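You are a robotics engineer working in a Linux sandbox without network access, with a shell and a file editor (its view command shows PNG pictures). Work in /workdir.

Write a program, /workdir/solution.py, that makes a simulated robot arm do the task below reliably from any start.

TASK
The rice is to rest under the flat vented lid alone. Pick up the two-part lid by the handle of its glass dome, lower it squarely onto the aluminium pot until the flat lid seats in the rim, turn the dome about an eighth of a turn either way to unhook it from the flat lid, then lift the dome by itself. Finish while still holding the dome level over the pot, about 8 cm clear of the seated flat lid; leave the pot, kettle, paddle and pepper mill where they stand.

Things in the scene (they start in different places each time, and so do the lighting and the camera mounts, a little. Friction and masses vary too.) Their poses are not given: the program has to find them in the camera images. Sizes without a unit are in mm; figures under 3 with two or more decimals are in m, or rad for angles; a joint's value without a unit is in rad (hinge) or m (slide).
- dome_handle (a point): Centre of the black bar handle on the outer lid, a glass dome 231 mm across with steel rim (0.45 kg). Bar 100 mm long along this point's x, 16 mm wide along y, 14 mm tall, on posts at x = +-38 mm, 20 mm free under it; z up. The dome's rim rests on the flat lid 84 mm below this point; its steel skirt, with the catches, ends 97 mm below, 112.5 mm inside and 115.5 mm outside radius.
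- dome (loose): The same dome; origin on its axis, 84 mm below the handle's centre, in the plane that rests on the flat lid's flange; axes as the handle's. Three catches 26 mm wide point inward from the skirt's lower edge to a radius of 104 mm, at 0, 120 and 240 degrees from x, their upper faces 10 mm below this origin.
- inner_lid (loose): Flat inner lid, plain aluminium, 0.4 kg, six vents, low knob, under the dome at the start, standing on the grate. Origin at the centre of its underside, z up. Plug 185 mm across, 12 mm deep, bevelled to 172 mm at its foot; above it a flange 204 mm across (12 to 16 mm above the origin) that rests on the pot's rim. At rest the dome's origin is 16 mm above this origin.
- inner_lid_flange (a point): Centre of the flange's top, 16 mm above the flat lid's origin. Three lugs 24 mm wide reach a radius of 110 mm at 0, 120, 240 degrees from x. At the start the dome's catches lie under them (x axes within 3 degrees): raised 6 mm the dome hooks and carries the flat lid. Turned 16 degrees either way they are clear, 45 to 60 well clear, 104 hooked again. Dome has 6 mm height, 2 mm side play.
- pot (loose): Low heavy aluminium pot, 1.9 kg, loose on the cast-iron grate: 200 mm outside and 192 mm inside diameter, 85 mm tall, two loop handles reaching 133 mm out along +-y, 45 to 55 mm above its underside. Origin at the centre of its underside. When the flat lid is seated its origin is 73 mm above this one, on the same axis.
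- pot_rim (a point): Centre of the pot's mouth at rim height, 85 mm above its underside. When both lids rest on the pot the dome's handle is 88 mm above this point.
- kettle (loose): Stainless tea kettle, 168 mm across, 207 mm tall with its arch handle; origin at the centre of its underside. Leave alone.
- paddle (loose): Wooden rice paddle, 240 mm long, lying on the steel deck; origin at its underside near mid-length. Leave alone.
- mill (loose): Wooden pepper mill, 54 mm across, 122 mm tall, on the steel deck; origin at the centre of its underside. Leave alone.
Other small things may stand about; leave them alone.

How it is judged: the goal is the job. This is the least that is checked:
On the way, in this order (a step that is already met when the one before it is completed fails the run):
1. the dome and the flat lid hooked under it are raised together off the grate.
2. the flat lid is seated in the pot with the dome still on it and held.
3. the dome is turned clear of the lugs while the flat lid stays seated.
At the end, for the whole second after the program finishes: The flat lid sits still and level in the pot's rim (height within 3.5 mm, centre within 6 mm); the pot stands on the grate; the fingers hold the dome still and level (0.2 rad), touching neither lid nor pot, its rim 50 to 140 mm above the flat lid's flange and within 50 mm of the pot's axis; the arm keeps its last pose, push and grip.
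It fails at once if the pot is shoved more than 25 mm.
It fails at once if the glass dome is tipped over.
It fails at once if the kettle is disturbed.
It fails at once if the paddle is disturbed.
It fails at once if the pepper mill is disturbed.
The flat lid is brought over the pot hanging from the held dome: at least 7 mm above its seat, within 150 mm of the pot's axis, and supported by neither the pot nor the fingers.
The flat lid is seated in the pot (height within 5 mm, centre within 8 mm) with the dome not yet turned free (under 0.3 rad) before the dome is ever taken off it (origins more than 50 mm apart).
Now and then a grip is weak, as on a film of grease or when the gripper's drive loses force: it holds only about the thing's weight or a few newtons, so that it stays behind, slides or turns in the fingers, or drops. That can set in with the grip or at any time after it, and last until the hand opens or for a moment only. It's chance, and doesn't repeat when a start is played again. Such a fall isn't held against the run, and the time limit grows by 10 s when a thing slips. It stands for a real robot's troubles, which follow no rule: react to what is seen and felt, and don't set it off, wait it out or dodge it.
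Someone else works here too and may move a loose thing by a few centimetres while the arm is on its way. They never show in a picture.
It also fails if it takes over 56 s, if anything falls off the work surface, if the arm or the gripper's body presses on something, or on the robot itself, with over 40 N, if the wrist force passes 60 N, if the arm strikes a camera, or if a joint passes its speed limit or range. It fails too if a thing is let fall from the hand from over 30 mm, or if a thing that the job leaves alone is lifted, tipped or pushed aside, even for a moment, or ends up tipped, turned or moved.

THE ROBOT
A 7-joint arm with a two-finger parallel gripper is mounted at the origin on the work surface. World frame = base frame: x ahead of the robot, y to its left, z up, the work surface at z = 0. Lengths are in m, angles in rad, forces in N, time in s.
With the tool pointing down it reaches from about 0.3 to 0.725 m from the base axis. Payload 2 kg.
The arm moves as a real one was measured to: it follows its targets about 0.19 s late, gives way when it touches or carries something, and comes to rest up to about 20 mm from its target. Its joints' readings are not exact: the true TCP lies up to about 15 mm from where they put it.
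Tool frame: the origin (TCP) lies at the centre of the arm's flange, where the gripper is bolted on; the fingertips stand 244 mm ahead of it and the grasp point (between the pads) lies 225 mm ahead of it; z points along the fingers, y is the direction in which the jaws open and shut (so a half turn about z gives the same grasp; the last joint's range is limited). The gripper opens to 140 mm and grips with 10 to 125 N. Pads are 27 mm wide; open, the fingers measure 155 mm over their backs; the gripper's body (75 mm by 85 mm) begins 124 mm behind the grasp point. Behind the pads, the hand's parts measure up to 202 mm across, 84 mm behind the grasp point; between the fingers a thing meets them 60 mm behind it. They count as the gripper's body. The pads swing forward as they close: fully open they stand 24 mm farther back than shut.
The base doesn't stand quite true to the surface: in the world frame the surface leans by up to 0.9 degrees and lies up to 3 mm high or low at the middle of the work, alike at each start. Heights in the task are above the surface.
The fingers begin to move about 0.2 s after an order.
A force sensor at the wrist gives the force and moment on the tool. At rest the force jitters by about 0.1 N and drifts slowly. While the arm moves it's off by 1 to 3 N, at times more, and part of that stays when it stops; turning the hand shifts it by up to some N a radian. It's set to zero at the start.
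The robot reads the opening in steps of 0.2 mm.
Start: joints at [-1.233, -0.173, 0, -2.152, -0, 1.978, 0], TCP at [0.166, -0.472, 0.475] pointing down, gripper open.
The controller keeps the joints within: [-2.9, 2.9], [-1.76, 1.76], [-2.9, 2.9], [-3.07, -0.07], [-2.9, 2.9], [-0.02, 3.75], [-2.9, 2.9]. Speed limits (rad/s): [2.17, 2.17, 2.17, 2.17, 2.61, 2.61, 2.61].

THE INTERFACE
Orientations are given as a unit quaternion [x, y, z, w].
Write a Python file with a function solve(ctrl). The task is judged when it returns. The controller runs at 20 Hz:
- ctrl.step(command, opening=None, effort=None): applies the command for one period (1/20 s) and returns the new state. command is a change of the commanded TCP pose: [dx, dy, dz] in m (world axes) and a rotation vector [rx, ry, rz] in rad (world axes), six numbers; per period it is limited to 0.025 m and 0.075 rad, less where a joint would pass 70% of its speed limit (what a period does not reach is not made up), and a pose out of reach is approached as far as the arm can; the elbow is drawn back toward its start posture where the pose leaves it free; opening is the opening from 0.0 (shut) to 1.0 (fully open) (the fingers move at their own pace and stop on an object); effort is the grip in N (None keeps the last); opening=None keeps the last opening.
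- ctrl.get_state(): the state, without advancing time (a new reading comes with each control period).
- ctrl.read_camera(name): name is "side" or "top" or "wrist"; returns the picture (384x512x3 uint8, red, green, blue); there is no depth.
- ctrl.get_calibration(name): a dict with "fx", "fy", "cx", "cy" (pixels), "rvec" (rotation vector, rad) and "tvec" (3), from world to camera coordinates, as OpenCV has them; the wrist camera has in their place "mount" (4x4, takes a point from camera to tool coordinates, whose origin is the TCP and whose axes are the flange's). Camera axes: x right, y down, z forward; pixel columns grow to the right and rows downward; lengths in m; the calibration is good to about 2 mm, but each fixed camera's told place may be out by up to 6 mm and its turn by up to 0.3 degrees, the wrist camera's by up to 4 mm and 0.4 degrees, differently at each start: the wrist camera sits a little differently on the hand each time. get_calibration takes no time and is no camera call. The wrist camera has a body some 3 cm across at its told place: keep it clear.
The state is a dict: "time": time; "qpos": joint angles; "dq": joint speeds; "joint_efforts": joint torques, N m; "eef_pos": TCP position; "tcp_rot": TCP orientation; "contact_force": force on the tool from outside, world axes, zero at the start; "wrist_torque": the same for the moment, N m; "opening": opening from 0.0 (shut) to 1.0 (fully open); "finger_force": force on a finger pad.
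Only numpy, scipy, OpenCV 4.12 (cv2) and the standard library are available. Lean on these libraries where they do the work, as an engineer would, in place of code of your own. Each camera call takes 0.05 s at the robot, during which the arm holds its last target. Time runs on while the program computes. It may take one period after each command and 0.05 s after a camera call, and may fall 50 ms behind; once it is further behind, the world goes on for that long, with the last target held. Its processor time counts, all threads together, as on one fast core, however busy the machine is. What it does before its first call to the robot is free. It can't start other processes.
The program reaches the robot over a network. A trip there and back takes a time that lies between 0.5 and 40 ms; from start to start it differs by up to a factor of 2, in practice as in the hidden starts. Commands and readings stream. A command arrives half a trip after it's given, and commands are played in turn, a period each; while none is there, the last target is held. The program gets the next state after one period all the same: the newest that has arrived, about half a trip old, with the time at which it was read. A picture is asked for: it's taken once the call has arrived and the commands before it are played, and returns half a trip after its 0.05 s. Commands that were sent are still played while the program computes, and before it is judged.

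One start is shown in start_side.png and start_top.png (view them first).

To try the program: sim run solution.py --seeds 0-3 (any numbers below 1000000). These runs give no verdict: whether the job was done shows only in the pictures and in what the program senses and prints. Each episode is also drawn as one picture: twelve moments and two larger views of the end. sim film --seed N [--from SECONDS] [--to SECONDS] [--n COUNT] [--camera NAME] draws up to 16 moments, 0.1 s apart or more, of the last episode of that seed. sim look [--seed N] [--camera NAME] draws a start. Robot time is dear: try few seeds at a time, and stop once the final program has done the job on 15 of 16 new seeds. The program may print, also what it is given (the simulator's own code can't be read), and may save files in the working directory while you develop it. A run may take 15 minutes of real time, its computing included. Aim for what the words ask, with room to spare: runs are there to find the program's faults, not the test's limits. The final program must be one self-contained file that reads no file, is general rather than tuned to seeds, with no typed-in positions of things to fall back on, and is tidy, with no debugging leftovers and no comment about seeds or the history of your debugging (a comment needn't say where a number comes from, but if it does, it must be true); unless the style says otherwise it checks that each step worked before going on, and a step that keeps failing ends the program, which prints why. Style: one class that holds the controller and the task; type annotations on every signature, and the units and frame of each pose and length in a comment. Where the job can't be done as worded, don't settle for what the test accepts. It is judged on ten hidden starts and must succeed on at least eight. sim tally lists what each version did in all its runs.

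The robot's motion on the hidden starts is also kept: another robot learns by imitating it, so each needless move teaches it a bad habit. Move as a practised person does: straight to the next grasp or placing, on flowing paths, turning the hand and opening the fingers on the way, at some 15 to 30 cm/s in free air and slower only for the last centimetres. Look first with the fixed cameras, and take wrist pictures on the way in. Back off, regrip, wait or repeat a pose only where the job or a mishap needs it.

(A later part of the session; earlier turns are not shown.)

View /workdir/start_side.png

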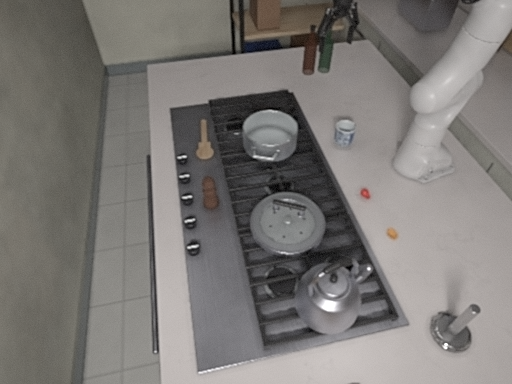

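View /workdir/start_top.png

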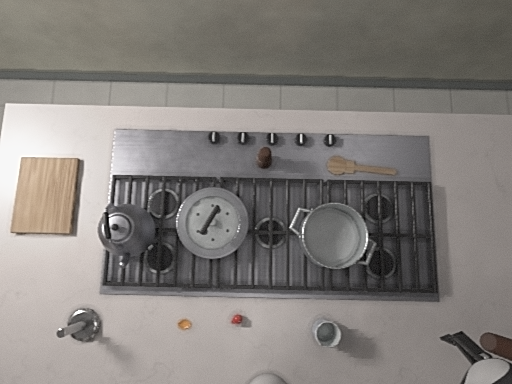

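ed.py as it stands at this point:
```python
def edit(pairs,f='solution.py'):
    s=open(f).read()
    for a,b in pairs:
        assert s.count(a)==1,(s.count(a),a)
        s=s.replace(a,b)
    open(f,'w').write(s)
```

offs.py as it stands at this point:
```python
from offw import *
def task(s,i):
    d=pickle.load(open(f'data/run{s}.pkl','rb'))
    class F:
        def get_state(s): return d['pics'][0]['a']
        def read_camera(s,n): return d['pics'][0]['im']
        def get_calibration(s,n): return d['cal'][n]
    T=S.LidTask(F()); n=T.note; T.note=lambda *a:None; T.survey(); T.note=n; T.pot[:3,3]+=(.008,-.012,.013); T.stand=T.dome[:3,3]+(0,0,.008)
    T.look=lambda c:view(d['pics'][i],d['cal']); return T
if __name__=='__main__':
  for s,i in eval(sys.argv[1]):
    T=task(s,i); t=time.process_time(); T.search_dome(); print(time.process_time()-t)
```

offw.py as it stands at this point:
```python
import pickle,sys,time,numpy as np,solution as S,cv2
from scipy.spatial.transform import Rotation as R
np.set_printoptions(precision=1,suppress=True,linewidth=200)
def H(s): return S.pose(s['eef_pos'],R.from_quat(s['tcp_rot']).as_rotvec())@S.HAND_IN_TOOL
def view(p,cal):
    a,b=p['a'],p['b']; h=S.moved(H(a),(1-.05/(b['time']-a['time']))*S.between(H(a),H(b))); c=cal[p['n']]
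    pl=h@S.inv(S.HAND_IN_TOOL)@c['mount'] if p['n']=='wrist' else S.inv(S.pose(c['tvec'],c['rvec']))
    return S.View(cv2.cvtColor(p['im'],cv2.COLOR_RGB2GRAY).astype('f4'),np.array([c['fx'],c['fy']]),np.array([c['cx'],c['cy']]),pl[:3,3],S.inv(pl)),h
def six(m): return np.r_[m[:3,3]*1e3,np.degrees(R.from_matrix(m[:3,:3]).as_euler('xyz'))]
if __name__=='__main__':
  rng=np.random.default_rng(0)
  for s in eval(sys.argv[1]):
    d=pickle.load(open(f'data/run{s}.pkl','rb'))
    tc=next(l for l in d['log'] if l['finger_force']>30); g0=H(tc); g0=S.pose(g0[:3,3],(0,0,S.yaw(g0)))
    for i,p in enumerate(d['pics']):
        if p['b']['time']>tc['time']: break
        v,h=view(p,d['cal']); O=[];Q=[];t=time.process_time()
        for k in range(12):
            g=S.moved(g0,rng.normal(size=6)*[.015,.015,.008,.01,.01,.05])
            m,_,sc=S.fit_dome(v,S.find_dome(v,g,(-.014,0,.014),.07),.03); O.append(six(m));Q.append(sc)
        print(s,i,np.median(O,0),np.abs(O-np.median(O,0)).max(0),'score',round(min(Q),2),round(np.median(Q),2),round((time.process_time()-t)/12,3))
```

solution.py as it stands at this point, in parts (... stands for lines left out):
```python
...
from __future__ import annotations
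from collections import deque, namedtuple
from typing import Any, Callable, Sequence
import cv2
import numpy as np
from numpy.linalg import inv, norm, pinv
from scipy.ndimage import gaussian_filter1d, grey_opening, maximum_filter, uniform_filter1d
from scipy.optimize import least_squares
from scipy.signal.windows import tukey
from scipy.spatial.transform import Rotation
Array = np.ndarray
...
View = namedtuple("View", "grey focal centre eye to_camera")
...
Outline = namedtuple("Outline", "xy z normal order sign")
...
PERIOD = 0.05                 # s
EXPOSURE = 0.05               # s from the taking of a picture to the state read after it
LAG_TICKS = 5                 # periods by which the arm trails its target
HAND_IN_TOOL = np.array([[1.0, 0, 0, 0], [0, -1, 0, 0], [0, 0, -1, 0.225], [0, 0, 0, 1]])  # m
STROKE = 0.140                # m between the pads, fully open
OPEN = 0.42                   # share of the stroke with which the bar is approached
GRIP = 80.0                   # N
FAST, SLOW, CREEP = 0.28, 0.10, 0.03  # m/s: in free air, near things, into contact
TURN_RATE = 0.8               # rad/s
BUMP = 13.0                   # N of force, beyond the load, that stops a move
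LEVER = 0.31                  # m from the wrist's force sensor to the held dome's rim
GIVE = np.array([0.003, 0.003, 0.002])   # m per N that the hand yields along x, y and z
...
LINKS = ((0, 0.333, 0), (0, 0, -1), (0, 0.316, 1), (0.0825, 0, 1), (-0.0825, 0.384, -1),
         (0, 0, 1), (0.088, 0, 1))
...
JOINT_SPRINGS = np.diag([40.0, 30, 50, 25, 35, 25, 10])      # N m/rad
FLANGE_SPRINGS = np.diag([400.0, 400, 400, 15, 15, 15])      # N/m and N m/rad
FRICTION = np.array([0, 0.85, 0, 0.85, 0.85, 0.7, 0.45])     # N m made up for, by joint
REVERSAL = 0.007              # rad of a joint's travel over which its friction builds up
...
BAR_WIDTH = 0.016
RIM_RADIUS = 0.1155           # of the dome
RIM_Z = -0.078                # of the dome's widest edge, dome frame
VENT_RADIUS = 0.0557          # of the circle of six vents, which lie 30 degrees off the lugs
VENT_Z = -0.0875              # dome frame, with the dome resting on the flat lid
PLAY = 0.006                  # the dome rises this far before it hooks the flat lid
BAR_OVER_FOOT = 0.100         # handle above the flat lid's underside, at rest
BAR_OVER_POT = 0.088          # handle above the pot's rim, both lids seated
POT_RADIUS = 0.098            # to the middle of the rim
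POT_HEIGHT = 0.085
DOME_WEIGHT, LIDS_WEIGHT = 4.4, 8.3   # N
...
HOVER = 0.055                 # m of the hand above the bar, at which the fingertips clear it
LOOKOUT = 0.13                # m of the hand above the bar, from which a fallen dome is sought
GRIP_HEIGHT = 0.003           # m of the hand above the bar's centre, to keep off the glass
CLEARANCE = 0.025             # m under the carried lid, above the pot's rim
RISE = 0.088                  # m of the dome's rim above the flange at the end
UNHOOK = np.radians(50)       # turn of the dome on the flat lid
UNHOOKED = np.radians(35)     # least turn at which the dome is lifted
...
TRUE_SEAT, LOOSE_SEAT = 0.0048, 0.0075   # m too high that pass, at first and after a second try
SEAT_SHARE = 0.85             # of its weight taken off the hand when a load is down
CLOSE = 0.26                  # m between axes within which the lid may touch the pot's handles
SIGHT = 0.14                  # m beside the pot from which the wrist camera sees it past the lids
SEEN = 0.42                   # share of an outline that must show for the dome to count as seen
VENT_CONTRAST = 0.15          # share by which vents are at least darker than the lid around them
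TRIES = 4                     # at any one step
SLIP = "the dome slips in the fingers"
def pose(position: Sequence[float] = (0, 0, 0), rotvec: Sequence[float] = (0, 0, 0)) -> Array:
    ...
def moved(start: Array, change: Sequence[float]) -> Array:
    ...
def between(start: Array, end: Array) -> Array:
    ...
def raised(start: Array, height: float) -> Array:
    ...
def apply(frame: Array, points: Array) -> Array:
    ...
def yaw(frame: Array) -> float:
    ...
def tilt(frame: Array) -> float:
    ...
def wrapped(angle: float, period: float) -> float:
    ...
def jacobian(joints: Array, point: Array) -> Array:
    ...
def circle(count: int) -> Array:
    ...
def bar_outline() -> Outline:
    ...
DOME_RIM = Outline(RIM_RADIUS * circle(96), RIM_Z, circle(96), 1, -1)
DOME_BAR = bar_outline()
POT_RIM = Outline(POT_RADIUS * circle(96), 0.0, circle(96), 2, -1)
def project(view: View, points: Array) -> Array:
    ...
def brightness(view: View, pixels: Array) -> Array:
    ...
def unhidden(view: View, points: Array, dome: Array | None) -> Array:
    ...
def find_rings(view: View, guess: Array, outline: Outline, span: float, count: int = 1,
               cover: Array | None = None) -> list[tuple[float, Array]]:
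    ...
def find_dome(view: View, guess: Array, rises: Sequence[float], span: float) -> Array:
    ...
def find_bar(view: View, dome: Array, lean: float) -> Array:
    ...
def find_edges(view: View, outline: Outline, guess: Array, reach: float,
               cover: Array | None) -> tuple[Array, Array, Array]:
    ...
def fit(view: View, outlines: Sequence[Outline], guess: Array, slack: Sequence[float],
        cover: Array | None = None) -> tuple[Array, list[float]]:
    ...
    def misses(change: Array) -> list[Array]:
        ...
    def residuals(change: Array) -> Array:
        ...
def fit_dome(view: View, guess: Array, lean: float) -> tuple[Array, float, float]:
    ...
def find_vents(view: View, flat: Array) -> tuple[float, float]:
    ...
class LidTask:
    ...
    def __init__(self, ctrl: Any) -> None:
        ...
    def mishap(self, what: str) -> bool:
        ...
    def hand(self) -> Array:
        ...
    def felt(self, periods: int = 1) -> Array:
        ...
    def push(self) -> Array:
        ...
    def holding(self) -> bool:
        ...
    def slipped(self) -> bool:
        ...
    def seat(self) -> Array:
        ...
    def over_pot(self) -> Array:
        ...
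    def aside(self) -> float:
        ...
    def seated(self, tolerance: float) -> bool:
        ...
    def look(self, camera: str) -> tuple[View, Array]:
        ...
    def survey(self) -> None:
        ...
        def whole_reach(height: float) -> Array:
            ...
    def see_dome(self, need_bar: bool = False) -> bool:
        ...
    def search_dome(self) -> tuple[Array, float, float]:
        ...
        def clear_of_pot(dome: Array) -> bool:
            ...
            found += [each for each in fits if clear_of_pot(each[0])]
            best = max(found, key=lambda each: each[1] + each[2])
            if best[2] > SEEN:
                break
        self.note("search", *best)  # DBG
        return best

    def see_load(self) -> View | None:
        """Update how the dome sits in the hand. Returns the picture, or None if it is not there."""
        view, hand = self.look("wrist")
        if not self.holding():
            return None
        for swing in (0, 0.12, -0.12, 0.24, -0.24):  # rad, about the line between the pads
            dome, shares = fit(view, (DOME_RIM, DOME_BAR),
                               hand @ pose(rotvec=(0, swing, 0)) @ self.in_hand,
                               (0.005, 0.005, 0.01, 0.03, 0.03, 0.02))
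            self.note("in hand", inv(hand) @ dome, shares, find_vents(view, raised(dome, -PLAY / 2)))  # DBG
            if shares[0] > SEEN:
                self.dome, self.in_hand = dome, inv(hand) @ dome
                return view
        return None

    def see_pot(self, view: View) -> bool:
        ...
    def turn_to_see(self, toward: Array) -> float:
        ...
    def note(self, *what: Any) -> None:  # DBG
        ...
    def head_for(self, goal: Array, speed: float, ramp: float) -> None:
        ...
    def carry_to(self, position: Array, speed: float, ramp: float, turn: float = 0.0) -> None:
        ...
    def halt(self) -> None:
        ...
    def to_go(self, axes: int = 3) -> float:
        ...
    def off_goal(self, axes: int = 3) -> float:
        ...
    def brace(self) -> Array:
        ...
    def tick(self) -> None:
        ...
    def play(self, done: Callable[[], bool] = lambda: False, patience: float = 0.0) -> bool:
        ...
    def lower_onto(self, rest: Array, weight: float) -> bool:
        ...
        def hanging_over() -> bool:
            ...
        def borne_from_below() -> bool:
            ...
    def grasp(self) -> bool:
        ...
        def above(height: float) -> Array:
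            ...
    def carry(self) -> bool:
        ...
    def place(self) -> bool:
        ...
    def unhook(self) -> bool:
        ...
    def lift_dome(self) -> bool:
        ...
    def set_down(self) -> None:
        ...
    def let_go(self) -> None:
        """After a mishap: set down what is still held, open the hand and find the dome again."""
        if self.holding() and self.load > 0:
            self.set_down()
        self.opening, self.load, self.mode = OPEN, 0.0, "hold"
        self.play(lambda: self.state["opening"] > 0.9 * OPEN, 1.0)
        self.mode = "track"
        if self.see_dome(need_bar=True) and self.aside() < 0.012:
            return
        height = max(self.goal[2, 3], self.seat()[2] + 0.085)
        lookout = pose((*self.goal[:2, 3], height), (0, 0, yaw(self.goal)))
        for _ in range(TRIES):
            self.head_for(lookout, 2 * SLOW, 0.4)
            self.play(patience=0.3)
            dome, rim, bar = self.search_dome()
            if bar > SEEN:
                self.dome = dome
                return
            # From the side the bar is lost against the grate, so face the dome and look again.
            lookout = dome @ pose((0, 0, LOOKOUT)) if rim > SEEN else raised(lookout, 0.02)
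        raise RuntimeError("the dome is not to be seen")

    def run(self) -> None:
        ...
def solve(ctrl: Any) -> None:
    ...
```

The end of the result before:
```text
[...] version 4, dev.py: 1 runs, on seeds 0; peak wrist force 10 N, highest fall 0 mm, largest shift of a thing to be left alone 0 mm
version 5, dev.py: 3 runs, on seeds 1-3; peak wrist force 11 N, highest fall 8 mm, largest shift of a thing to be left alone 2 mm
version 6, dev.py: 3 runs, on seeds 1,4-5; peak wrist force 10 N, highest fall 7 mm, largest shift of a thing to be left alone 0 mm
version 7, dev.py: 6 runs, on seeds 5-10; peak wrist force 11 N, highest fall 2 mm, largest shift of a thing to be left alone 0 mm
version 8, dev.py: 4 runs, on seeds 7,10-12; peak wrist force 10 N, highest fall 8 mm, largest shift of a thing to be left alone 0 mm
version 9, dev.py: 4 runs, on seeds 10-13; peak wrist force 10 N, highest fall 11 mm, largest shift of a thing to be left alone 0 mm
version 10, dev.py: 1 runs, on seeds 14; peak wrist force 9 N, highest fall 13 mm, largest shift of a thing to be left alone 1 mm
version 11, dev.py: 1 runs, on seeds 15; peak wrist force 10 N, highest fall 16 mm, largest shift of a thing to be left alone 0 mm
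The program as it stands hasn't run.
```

```bash
cd /workdir && diff dev.py solution.py | head -220
```

```bash
cd /workdir && cat pics.py; python3 pics.py 14 '[5,6,7,8]' 1.5; tail -60 alllog.txt
```

```text
26,29c26,28
< # The outline of an upright prism in its thing's frame (m): points xy with outward normals, the
< # heights of its top and bottom edges, and how it shows: the order and sign of the outward
< # derivative of brightness that peaks on it.
< Outline = namedtuple("Outline", "xy normal top bottom order sign")
---
> # A level outline in its thing's frame (m): points xy at height z, their outward normals, and how
> # it shows: the order and sign of the outward derivative of brightness that peaks on it.
> Outline = namedtuple("Outline", "xy z normal order sign")
67a67
> LOOKOUT = 0.13                # m of the hand above the bar, from which a fallen dome is sought
148,149c148,149
<     side = np.c_[np.linspace(-0.042, 0.042, 12), np.full(12, 0.0075)]
<     end = np.c_[np.full(4, 0.0495), np.linspace(-0.003, 0.003, 4)]
---
>     side = np.c_[np.linspace(-0.042, 0.042, 12), np.full(12, 0.0078)]
>     end = np.c_[np.full(4, 0.05), np.linspace(-0.003, 0.003, 4)]
151c151
<     return Outline(np.r_[side, end, -side, -end], np.r_[normal, -normal], 0.003, -0.003, 1, 1)
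---
>     return Outline(np.r_[side, end, -side, -end], 0.0, np.r_[normal, -normal], 1, 1)
154c154
< DOME_RIM = Outline(RIM_RADIUS * circle(96), circle(96), RIM_Z, RIM_Z - 0.007, 1, -1)
---
> DOME_RIM = Outline(RIM_RADIUS * circle(96), RIM_Z, circle(96), 1, -1)
156c156
< POT_RIM = Outline(POT_RADIUS * circle(96), circle(96), 0.0, 0.0, 2, -1)
---
> POT_RIM = Outline(POT_RADIUS * circle(96), 0.0, circle(96), 2, -1)
191c191
<     points = apply(guess, np.dstack([grid.real, grid.imag, np.full(grid.shape, outline.top)]))
---
>     points = apply(guess, np.dstack([grid.real, grid.imag, np.full(grid.shape, outline.z)]))
236,238c236
<     eye = apply(inv(guess), view.eye)
<     wall_shows = ((eye[:2] - outline.xy) * outline.normal).sum(axis=1) > 0
<     points = np.c_[outline.xy, np.where(wall_shows, outline.bottom, outline.top)]
---
>     points = np.c_[outline.xy, np.full(len(outline.xy), outline.z)]
284,285c282
<     about_centre = DOME_RIM._replace(top=0.0, bottom=DOME_RIM.bottom - RIM_Z)
<     rim, (rim_share,) = fit(view, (about_centre,), guess @ centre,
---
>     rim, (rim_share,) = fit(view, (DOME_RIM._replace(z=0.0),), guess @ centre,
288c285
<     dome, shares = fit(view, (DOME_RIM, DOME_BAR), find_bar(view, by_rim, 2 * lean),
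---
>     dome, shares = fit(view, (DOME_RIM, DOME_BAR), find_bar(view, by_rim, min(2 * lean, 0.2)),
431,432c428,434
<     def search_dome(self) -> bool:
<         """Look for a fallen dome under the hand, at any height and tilt it may have come to."""
---
>     def search_dome(self) -> tuple[Array, float, float]:
>         """Look ahead of the hand for a fallen dome, lying or leaning on the pot. Returns its pose
>         and the shares of rim and bar that are seen."""
>         def clear_of_pot(dome: Array) -> bool:
>             centre = apply(inv(self.pot) @ dome, np.array([0, 0, RIM_Z]))
>             return norm(centre[:2]) > POT_RADIUS or centre[2] > -0.02
> 
434,446c436,455
<         on_grate = self.pot[2, 3] - POT_HEIGHT + BAR_OVER_FOOT + RIM_Z  # m: the rim's height
<         leans = [np.zeros(2), *(0.22 * circle(8)), *(0.44 * circle(12))]  # rad, about world x, y
<         heading = pose(rotvec=(0, 0, yaw(self.dome)))
<         rings = [find_rings(view, pose((*hand[:2, 3], on_grate + rise), (*lean, 0))
<                             @ heading @ pose((0, 0, -RIM_Z)), DOME_RIM, 0.14)[0]
<                  for lean in leans for rise in np.arange(-0.02, 0.11, 0.02)]
<         rings.sort(key=lambda found: -found[0])
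<         dome, rim, bar = max((fit_dome(view, guess, 0.12) for _, guess in rings[:12]),
<                              key=lambda found: found[1] + found[2])
<         self.note("search", dome, rim, bar)  # DBG
<         if bar > SEEN:
<             self.dome = dome
<         return bar > SEEN
---
>         ahead = apply(hand, np.array([0, 0, RIM_Z - LOOKOUT]))
>         x, y = (self.stand - self.pot[:3, 3])[:2]
>         away = np.arctan2(x, -y)  # rad: heading of the axis that tips the dome away from the pot
>         slight = [np.zeros(2), *(0.2 * circle(8))]  # rad, about the world's x and y
>         steep = [angle * np.array([np.cos(away + k), np.sin(away + k)])
>                  for angle in (0.4, 0.6, 0.8, 0.95) for k in (-0.6, -0.3, 0, 0.3, 0.6)]
>         found = [(self.dome, 0.0, 0.0)]
>         for leans in (slight, [*steep, *(0.4 * circle(10))]):
>             rings = [find_rings(view, pose(ahead, (*lean, 0))
>                                 @ pose((0, 0, shift - RIM_Z), (0, 0, yaw(self.dome))),
>                                 DOME_RIM, 0.14)[0]
>                      for lean in leans for shift in np.arange(-0.08, 0.09, 0.02)]
>             guesses = [guess for _, guess in sorted(rings, key=lambda ring: -ring[0])]
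>             fits = [fit_dome(view, guess, 0.15) for guess in filter(clear_of_pot, guesses[:12])]
>             found += [each for each in fits if clear_of_pot(each[0])]
>             best = max(found, key=lambda each: each[1] + each[2])
>             if best[2] > SEEN:
>                 break
>         self.note("search", *best)  # DBG
>         return best
791,793c800,803
<         for _ in range(2):
<             lookout = np.r_[self.goal[:2, 3], max(self.goal[2, 3], self.seat()[2] + 1.5 * HOVER)]
<             self.head_for(pose(lookout, (0, 0, yaw(self.goal))), 2 * SLOW, 0.4)
---
>         height = max(self.goal[2, 3], self.seat()[2] + 0.085)
>         lookout = pose((*self.goal[:2, 3], height), (0, 0, yaw(self.goal)))
>         for _ in range(TRIES):
>             self.head_for(lookout, 2 * SLOW, 0.4)
795c805,807
<             if self.search_dome():
---
>             dome, rim, bar = self.search_dome()
>             if bar > SEEN:
>                 self.dome = dome
796a809,810
>             # From the side the bar is lost against the grate, so face the dome and look again.
>             lookout = dome @ pose((0, 0, LOOKOUT)) if rim > SEEN else raised(lookout, 0.02)
817,843d830
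< 
< import pickle,time as _t
< SIDE=False
< class Rec:
<     def __init__(s,c): s.c=c; s.log=[]; s.pics=[]; s.task=None; s.n=0; s.k=0
<     def get_state(s): return s.c.get_state()
<     def get_calibration(s,n): return s.c.get_calibration(n)
<     def read_camera(s,n):
<         a=s.c.get_state(); im=s.c.read_camera(n); s.pics.append(dict(n=n,im=im,a=a,b=s.c.get_state())); return im
<     def step(s,cmd,opening=None,effort=None):
<         T=s.task
<         if s.n==0 and T.opening==0 and T.load>8 and norm((T.hand()-T.pot)[:2,3])<0.13: s.n=1; print('INJECT drop',T.hand()[:3,3])
<         if 0<s.n<8: s.n+=1; opening=0.4
<         st=s.c.step(cmd,opening=opening,effort=effort); s.log.append(dict(st,ref=T.trail[-1],trim=T.trim,op=opening,cmd=cmd)); return st
< def solve(ctrl):
<     r=Rec(ctrl); r.task=LidTask(r)
<     if SIDE:
<         r.read_camera('side'); n0=r.task.note
<         def note(*w):
<             n0(*w)
<             if w[0] in ('seat','end'): r.read_camera('side')
<         r.task.note=note
<     try: r.task.run()
<     except RuntimeError as e: print("Giving up:",e)
<     finally:
<         name=f'r{_t.time_ns()}.pkl'; print(name)
<         pickle.dump(dict(log=r.log,pics=r.pics,cal={n:ctrl.get_calibration(n) for n in ('top','side','wrist')}),open('/workdir/data/'+name,'wb'))
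```

```text
import pickle,sys,cv2,numpy as np
d=pickle.load(open(f'data/run{sys.argv[1]}.pkl','rb')); idx=eval(sys.argv[2]) if len(sys.argv)>2 else range(len(d['pics']))
z=float(sys.argv[3]) if len(sys.argv)>3 else 1; c=max(1,int(2048/512/z))
ims=[]
for i in idx:
    p=d['pics'][i]; im=cv2.resize(p['im'][...,::-1],None,fx=z,fy=z,interpolation=cv2.INTER_CUBIC); cv2.putText(im,f"{i} {p['b']['time']:.2f}",(5,20),0,.7,(0,255,255),2); ims.append(im)
ims+=[ims[0]*0]*(-len(ims)%c)
cv2.imwrite('m.png',np.vstack([np.hstack(ims[i:i+c]) for i in range(0,len(ims),c)]))
    r1799225362072071307.pkl
seed 10 drawn, picture: /workdir/pics/film_36_10.png
seed 11 drawn, picture: /workdir/pics/film_36_11.png
seed 12 drawn, picture: /workdir/pics/film_36_12.png
seed 13 drawn, picture: /workdir/pics/film_36_13.png
4 run
seed 14: ran (11.77 s, 1.67 s of it while the program computed)
  peaks (forces smoothed over 0.04 s; joint_speed as a share of its limit): {'wrist_N': 9.24, 'joint_speed': 0.3}
  printed:
    0.07 survey [541.5 169.5 131.5   0.    0.   15.8] 0.97 [ 524.  -167.4  109.7    0.     0.     0. ] 0.93
    2.90 dome [559.  157.  135.1  -0.2   0.1  15.8] 0.71 0.0
    3.44 dome [556.3 158.  137.8  -1.2  -0.3  14.5] 0.8 0.94
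    4.18 dome [554.9 160.6 138.4  -1.1  -0.7  14.6] 0.69 0.78
    4.83 closed 13.0 79.15 [-3.5  0.   2.2  0.   0.   0. ]
    5.47 in hand [-2.6  0.7  2.9  0.1 -0.1 -0.1] [0.55, 0.62] [0.26, -0.0]
    INJECT drop [0.55081332 0.03049262 0.2532024 ]
    6.78 in hand [-2.7  0.7  1.6 -0.  -0.8 -0.1] [0.71, 0.59] [0.27, -0.01]
    6.78 pot [ 530.5 -181.7  129.1   -0.2   -0.4    0. ] 0.58
    6.8 s: the bar is out of the grip.
    7.03 dome [543.  -21.1 265.6   0.1  -0.7  14.3] 0.26 0.0
    8.07 search [ 520.8 -201.3  131.    -3.   -11.7   14.6] 0.56 0.0
    9.67 search [ 542.4 -194.6  147.5    0.    -0.1   14.3] 0.53 0.0
    Giving up: the dome is not to be seen
    r1799225438806245369.pkl
seed 14 drawn, picture: /workdir/pics/film_37_14.png
1 run
seed 15: ran (19.27 s, 0.72 s of it while the program computed)
  peaks (forces smoothed over 0.04 s; joint_speed as a share of its limit): {'wrist_N': 10.18, 'joint_speed': 0.29}
  printed:
    0.07 survey [ 518.3 -198.   125.5    0.     0.    -9.7] 0.96 [531.  201.4 110.2   0.    0.    0. ] 0.76
    1.77 dome [ 521.6 -218.   143.6    0.1    0.1   -9.7] 0.53 0.0
    2.26 dome [ 523.4 -218.2  140.5    0.1    0.1   -9.7] 0.71 0.0
    2.98 dome [ 522.5 -213.7  139.5   -1.2   -0.6  -11.8] 0.71 0.72
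    3.73 closed 12.77 79.51 [-2.3  0.   0.5  0.   0.   0. ]
    4.42 in hand [-3.3 -3.5  1.5 -0.4 -0.8  0.6] [0.7, 0.41] [0.33, -0.01]
    6.00 in hand [-3.2 -3.9  0.8 -0.3 -1.2  0.4] [0.76, 0.41] [0.38, -0.0]
    6.00 pot [542.6 188.3 125.6   0.1   0.1   0. ] 0.35
    INJECT drop [0.52693125 0.08251167 0.25462681]
    6.3 s: the bar is out of the grip.
    6.53 dome [507.7 142.  261.9  -0.5  -0.9 -11.1] 0.38 0.0
    7.57 search [529.5 155.1 224.2  -2.4  -1.5 -13.4] 0.81 0.91
    8.28 dome [529.7 155.2 224.6  -2.4  -1.4 -13. ] 0.84 0.88
    8.67 dome [529.5 154.7 224.1  -2.4  -1.6 -13. ] 0.82 0.94
    9.45 dome [529.3 156.3 224.3  -2.3  -1.5 -13. ] 0.7 0.78
    10.15 closed 12.54 81.03 [ 1.1  0.  -2.2  0.   0.   0. ]
    10.58 in hand [ 1.1 -3.8 -1.7  0.6  0.2 -0.1] [0.62, 0.44] [0.36, 0.0]
    12.02 in hand [ 1.3 -3.8 -1.9  0.7  0.3 -0. ] [0.68, 0.44] [0.37, 0.0]
    12.02 pot [542.9 183.1 126.3  -0.1  -0.    0. ] 0.57
    13.32 hanging [0.39, 1.14, -7.26, 0.21, -0.08, -0.01] [538.9 187.  251.7   0.7  -0.  -12.7]
    14.84 in hand [-0.1 -4.  -2.7  0.4 -0.9  0. ] [0.6, 0.47] [0.37, -0.01]
    14.84 seat [543.7 185.6 213.   -0.1  -1.9 -13. ] [0.83, 2.48, 0.46] [-0.83, 1.34, 3.12, -0.05, 0.01, -0.09]
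    14.84 turned -0.19
    16.52 in hand [-1.3 -4.  -2.2  0.9 -1.2  0.2] [0.56, 0.47] [0.33, 0.2]
    16.52 turned 48.41
    17.96 in hand [-0.9 -4.1 -2.6  0.3 -0.9  0.2] [0.57, 0.44] [0.06, -0.17]
    17.96 end [545.6 187.7 310.2  -0.9   0.2  37.5] [-0.04, -0.39, -3.25, -0.02, -0.15, 0.01] 0.34 0.05
    The flat lid is in the pot and the dome is held over it.
    r1799225484971539631.pkl
seed 15 drawn, picture: /workdir/pics/film_38_15.png
1 run
```

View /workdir/m.png

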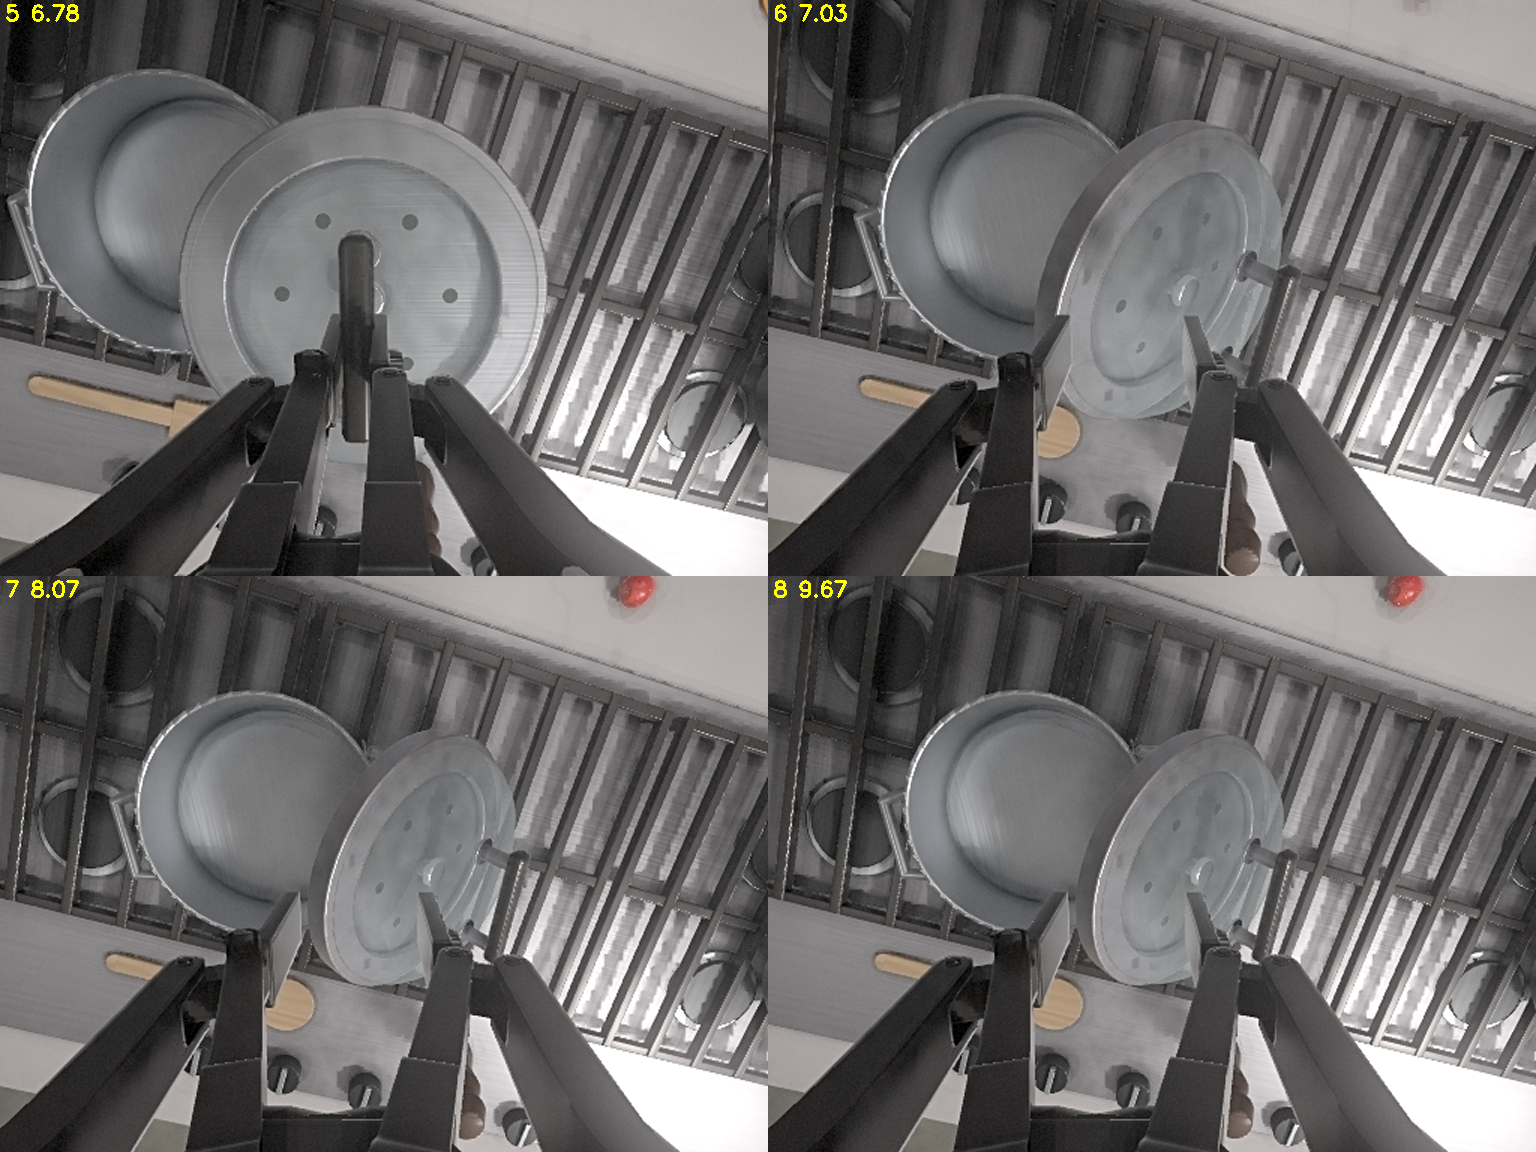

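```bash
cd /workdir && cat > e1.py <<'EOF'
from ed import edit
s=open('solution.py').read()
a=s.index('    def search_dome('); b=s.index('    def see_load(')
s=s[:a]+'''    def search_dome(self) -> tuple[Array, float, float]:
        """Look for a fallen dome that roughly faces the hand. Returns its pose and the shares of
        rim and bar that are seen."""
        def clear_of_pot(dome: Array) -> bool:
            centre = apply(inv(self.pot) @ dome, np.array([0, 0, RIM_Z]))
            return norm(centre[:2]) > POT_RADIUS or centre[2] > 0.008

        view, hand = self.look("wrist")
        found = [(self.dome, 0.0, 0.0)]
        for leans in ([(0, 0), *(0.2 * circle(8))], 0.42 * circle(12)):  # rad, hand frame
            rings = [find_rings(view, hand @ pose((0, 0, RIM_Z - depth), (*lean, 0))
                                @ pose((0, 0, -RIM_Z)), DOME_RIM, 0.14)[0]
                     for lean in leans for depth in np.arange(0.05, 0.19, 0.02)]
            rings.sort(key=lambda ring: -ring[0])
            guesses = [guess for _, guess in rings if clear_of_pot(guess)]
            fits = [fit_dome(view, guess, 0.12) for guess in guesses[:10]]
            found += [each for each in fits if clear_of_pot(each[0])]
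            best = max(found, key=lambda each: each[1] + each[2])
            if best[2] > SEEN:
                break
        self.note("search", *best)  # DBG
        return best

'''+s[b:]
a=s.index('        height = max(self.goal[2, 3], self.seat()[2] + 0.085)'); b=s.index('        raise RuntimeError("the dome is not to be seen")')
s=s[:a]+'''        height = max(self.goal[2, 3], self.seat()[2] + 0.085)
        lookout = level = pose((*self.goal[:2, 3], height), (0, 0, yaw(self.goal)))
        # A lid that falls on the pot's edge comes to lean on it, facing the way it came.
        back = (self.stand - self.pot[:3, 3]) * (1, 1, 0)
        back /= norm(back)
        leaning = moved(pose(self.pot[:3, 3], (0, 0, yaw(level))),
                        np.r_[0.18 * back + (0, 0, 0.06), 0.55 * np.cross((0, 0, 1), back)])
        for _ in range(TRIES):
            self.head_for(lookout, 2 * SLOW, 0.4)
            self.play(patience=0.3)
            dome, rim, bar = self.search_dome()
            if bar > SEEN:
                self.dome = dome
                return
            # From the side the bar is lost against the grate, so face the dome and look again.
            lookout = (dome if rim > 1.3 * SEEN else leaning) @ pose((0, 0, LOOKOUT))
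'''+s[b:]
open('solution.py','w').write(s)
edit([
('''# A level outline in its thing's frame (m): points xy at height z, their outward normals, and how
# it shows: the order and sign of the outward derivative of brightness that peaks on it.
Outline = namedtuple("Outline", "xy z normal order sign")''','''# The outline of an upright prism in its thing's frame (m): points xy with outward normals, the
# heights of its top and bottom edges, and how it shows: the order and sign of the outward
# derivative of brightness that peaks on it.
Outline = namedtuple("Outline", "xy normal top bottom order sign")'''),
('np.full(12, 0.0078)','np.full(12, 0.0075)'),('np.full(4, 0.05)','np.full(4, 0.0495)'),
('-end], 0.0, np.r_[normal, -normal], 1, 1)','-end], np.r_[normal, -normal], 0.003, -0.003, 1, 1)'),
('RIM_Z, circle(96), 1, -1)','circle(96), RIM_Z, RIM_Z - 0.007, 1, -1)'),
('0.0, circle(96), 2, -1)','circle(96), 0.0, 0.0, 2, -1)'),
('grid.shape, outline.z)','grid.shape, outline.top)'),
('''    points = np.c_[outline.xy, np.full(len(outline.xy), outline.z)]
''','''    eye = apply(inv(guess), view.eye)
    wall_shows = ((eye[:2] - outline.xy) * outline.normal).sum(axis=1) > 0
    points = np.c_[outline.xy, np.where(wall_shows, outline.bottom, outline.top)]
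'''),
('''    rim, (rim_share,) = fit(view, (DOME_RIM._replace(z=0.0),), guess @ centre,''','''    about_centre = DOME_RIM._replace(top=0.0, bottom=DOME_RIM.bottom - RIM_Z)
    rim, (rim_share,) = fit(view, (about_centre,), guess @ centre,'''),
])
EOF
python3 e1.py; python3 offs.py '[(14,7),(14,8),(15,7)]'; python3 offw.py '[14,15]'
```

```text
0.00 search [643.4  -5.9  63.6 -12.4  19.5  12.4] 0.35 0.0
1.049456122
0.00 search [ 566.7 -198.5  217.5   12.9   20.1   17. ] 0.35 0.0
1.010816965
0.00 search [532.6 154.5 224.9  -2.4   0.1 -13.6] 0.88 0.78
0.42567631399999994
14 0 [541.2 169.8 131.4   0.7  -0.2  15.8] [0.3 0.1 0.2 0.1 0.2 0.1] score 0.94 0.94 0.021
14 1 [558.7 157.  134.8  -0.3  -0.1  11.7] [1.6 1.1 0.7 0.9 0.7 6.6] score 0.0 0.22 0.025
14 2 [556.3 158.  137.8  -1.2  -0.3  14.5] [0.1 0.  0.  0.  0.  0. ] score 0.94 0.94 0.022
14 3 [555.  160.7 138.4  -1.1  -0.6  14.6] [0.4 0.1 0.1 0.  0.2 0. ] score 0.78 0.81 0.026
15 0 [ 518.5 -198.   125.7   -0.     0.3   -9.9] [0.2 0.1 0.2 0.1 0.1 0.2] score 0.88 0.91 0.02
15 1 [ 521.5 -217.9  143.6   -0.2    0.1  -11.4] [1.5 1.5 1.8 0.8 1.  8.4] score 0.0 0.0 0.027
15 2 [ 523.1 -214.9  139.8   -1.6   -0.4  -11.4] [0.5 3.4 1.2 1.6 0.7 0.2] score 0.0 0.66 0.023
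15 3 [ 522.5 -213.7  139.5   -1.2   -0.6  -11.8] [0.7 0.2 0.1 0.  0.4 0. ] score 0.59 0.69 0.024
```

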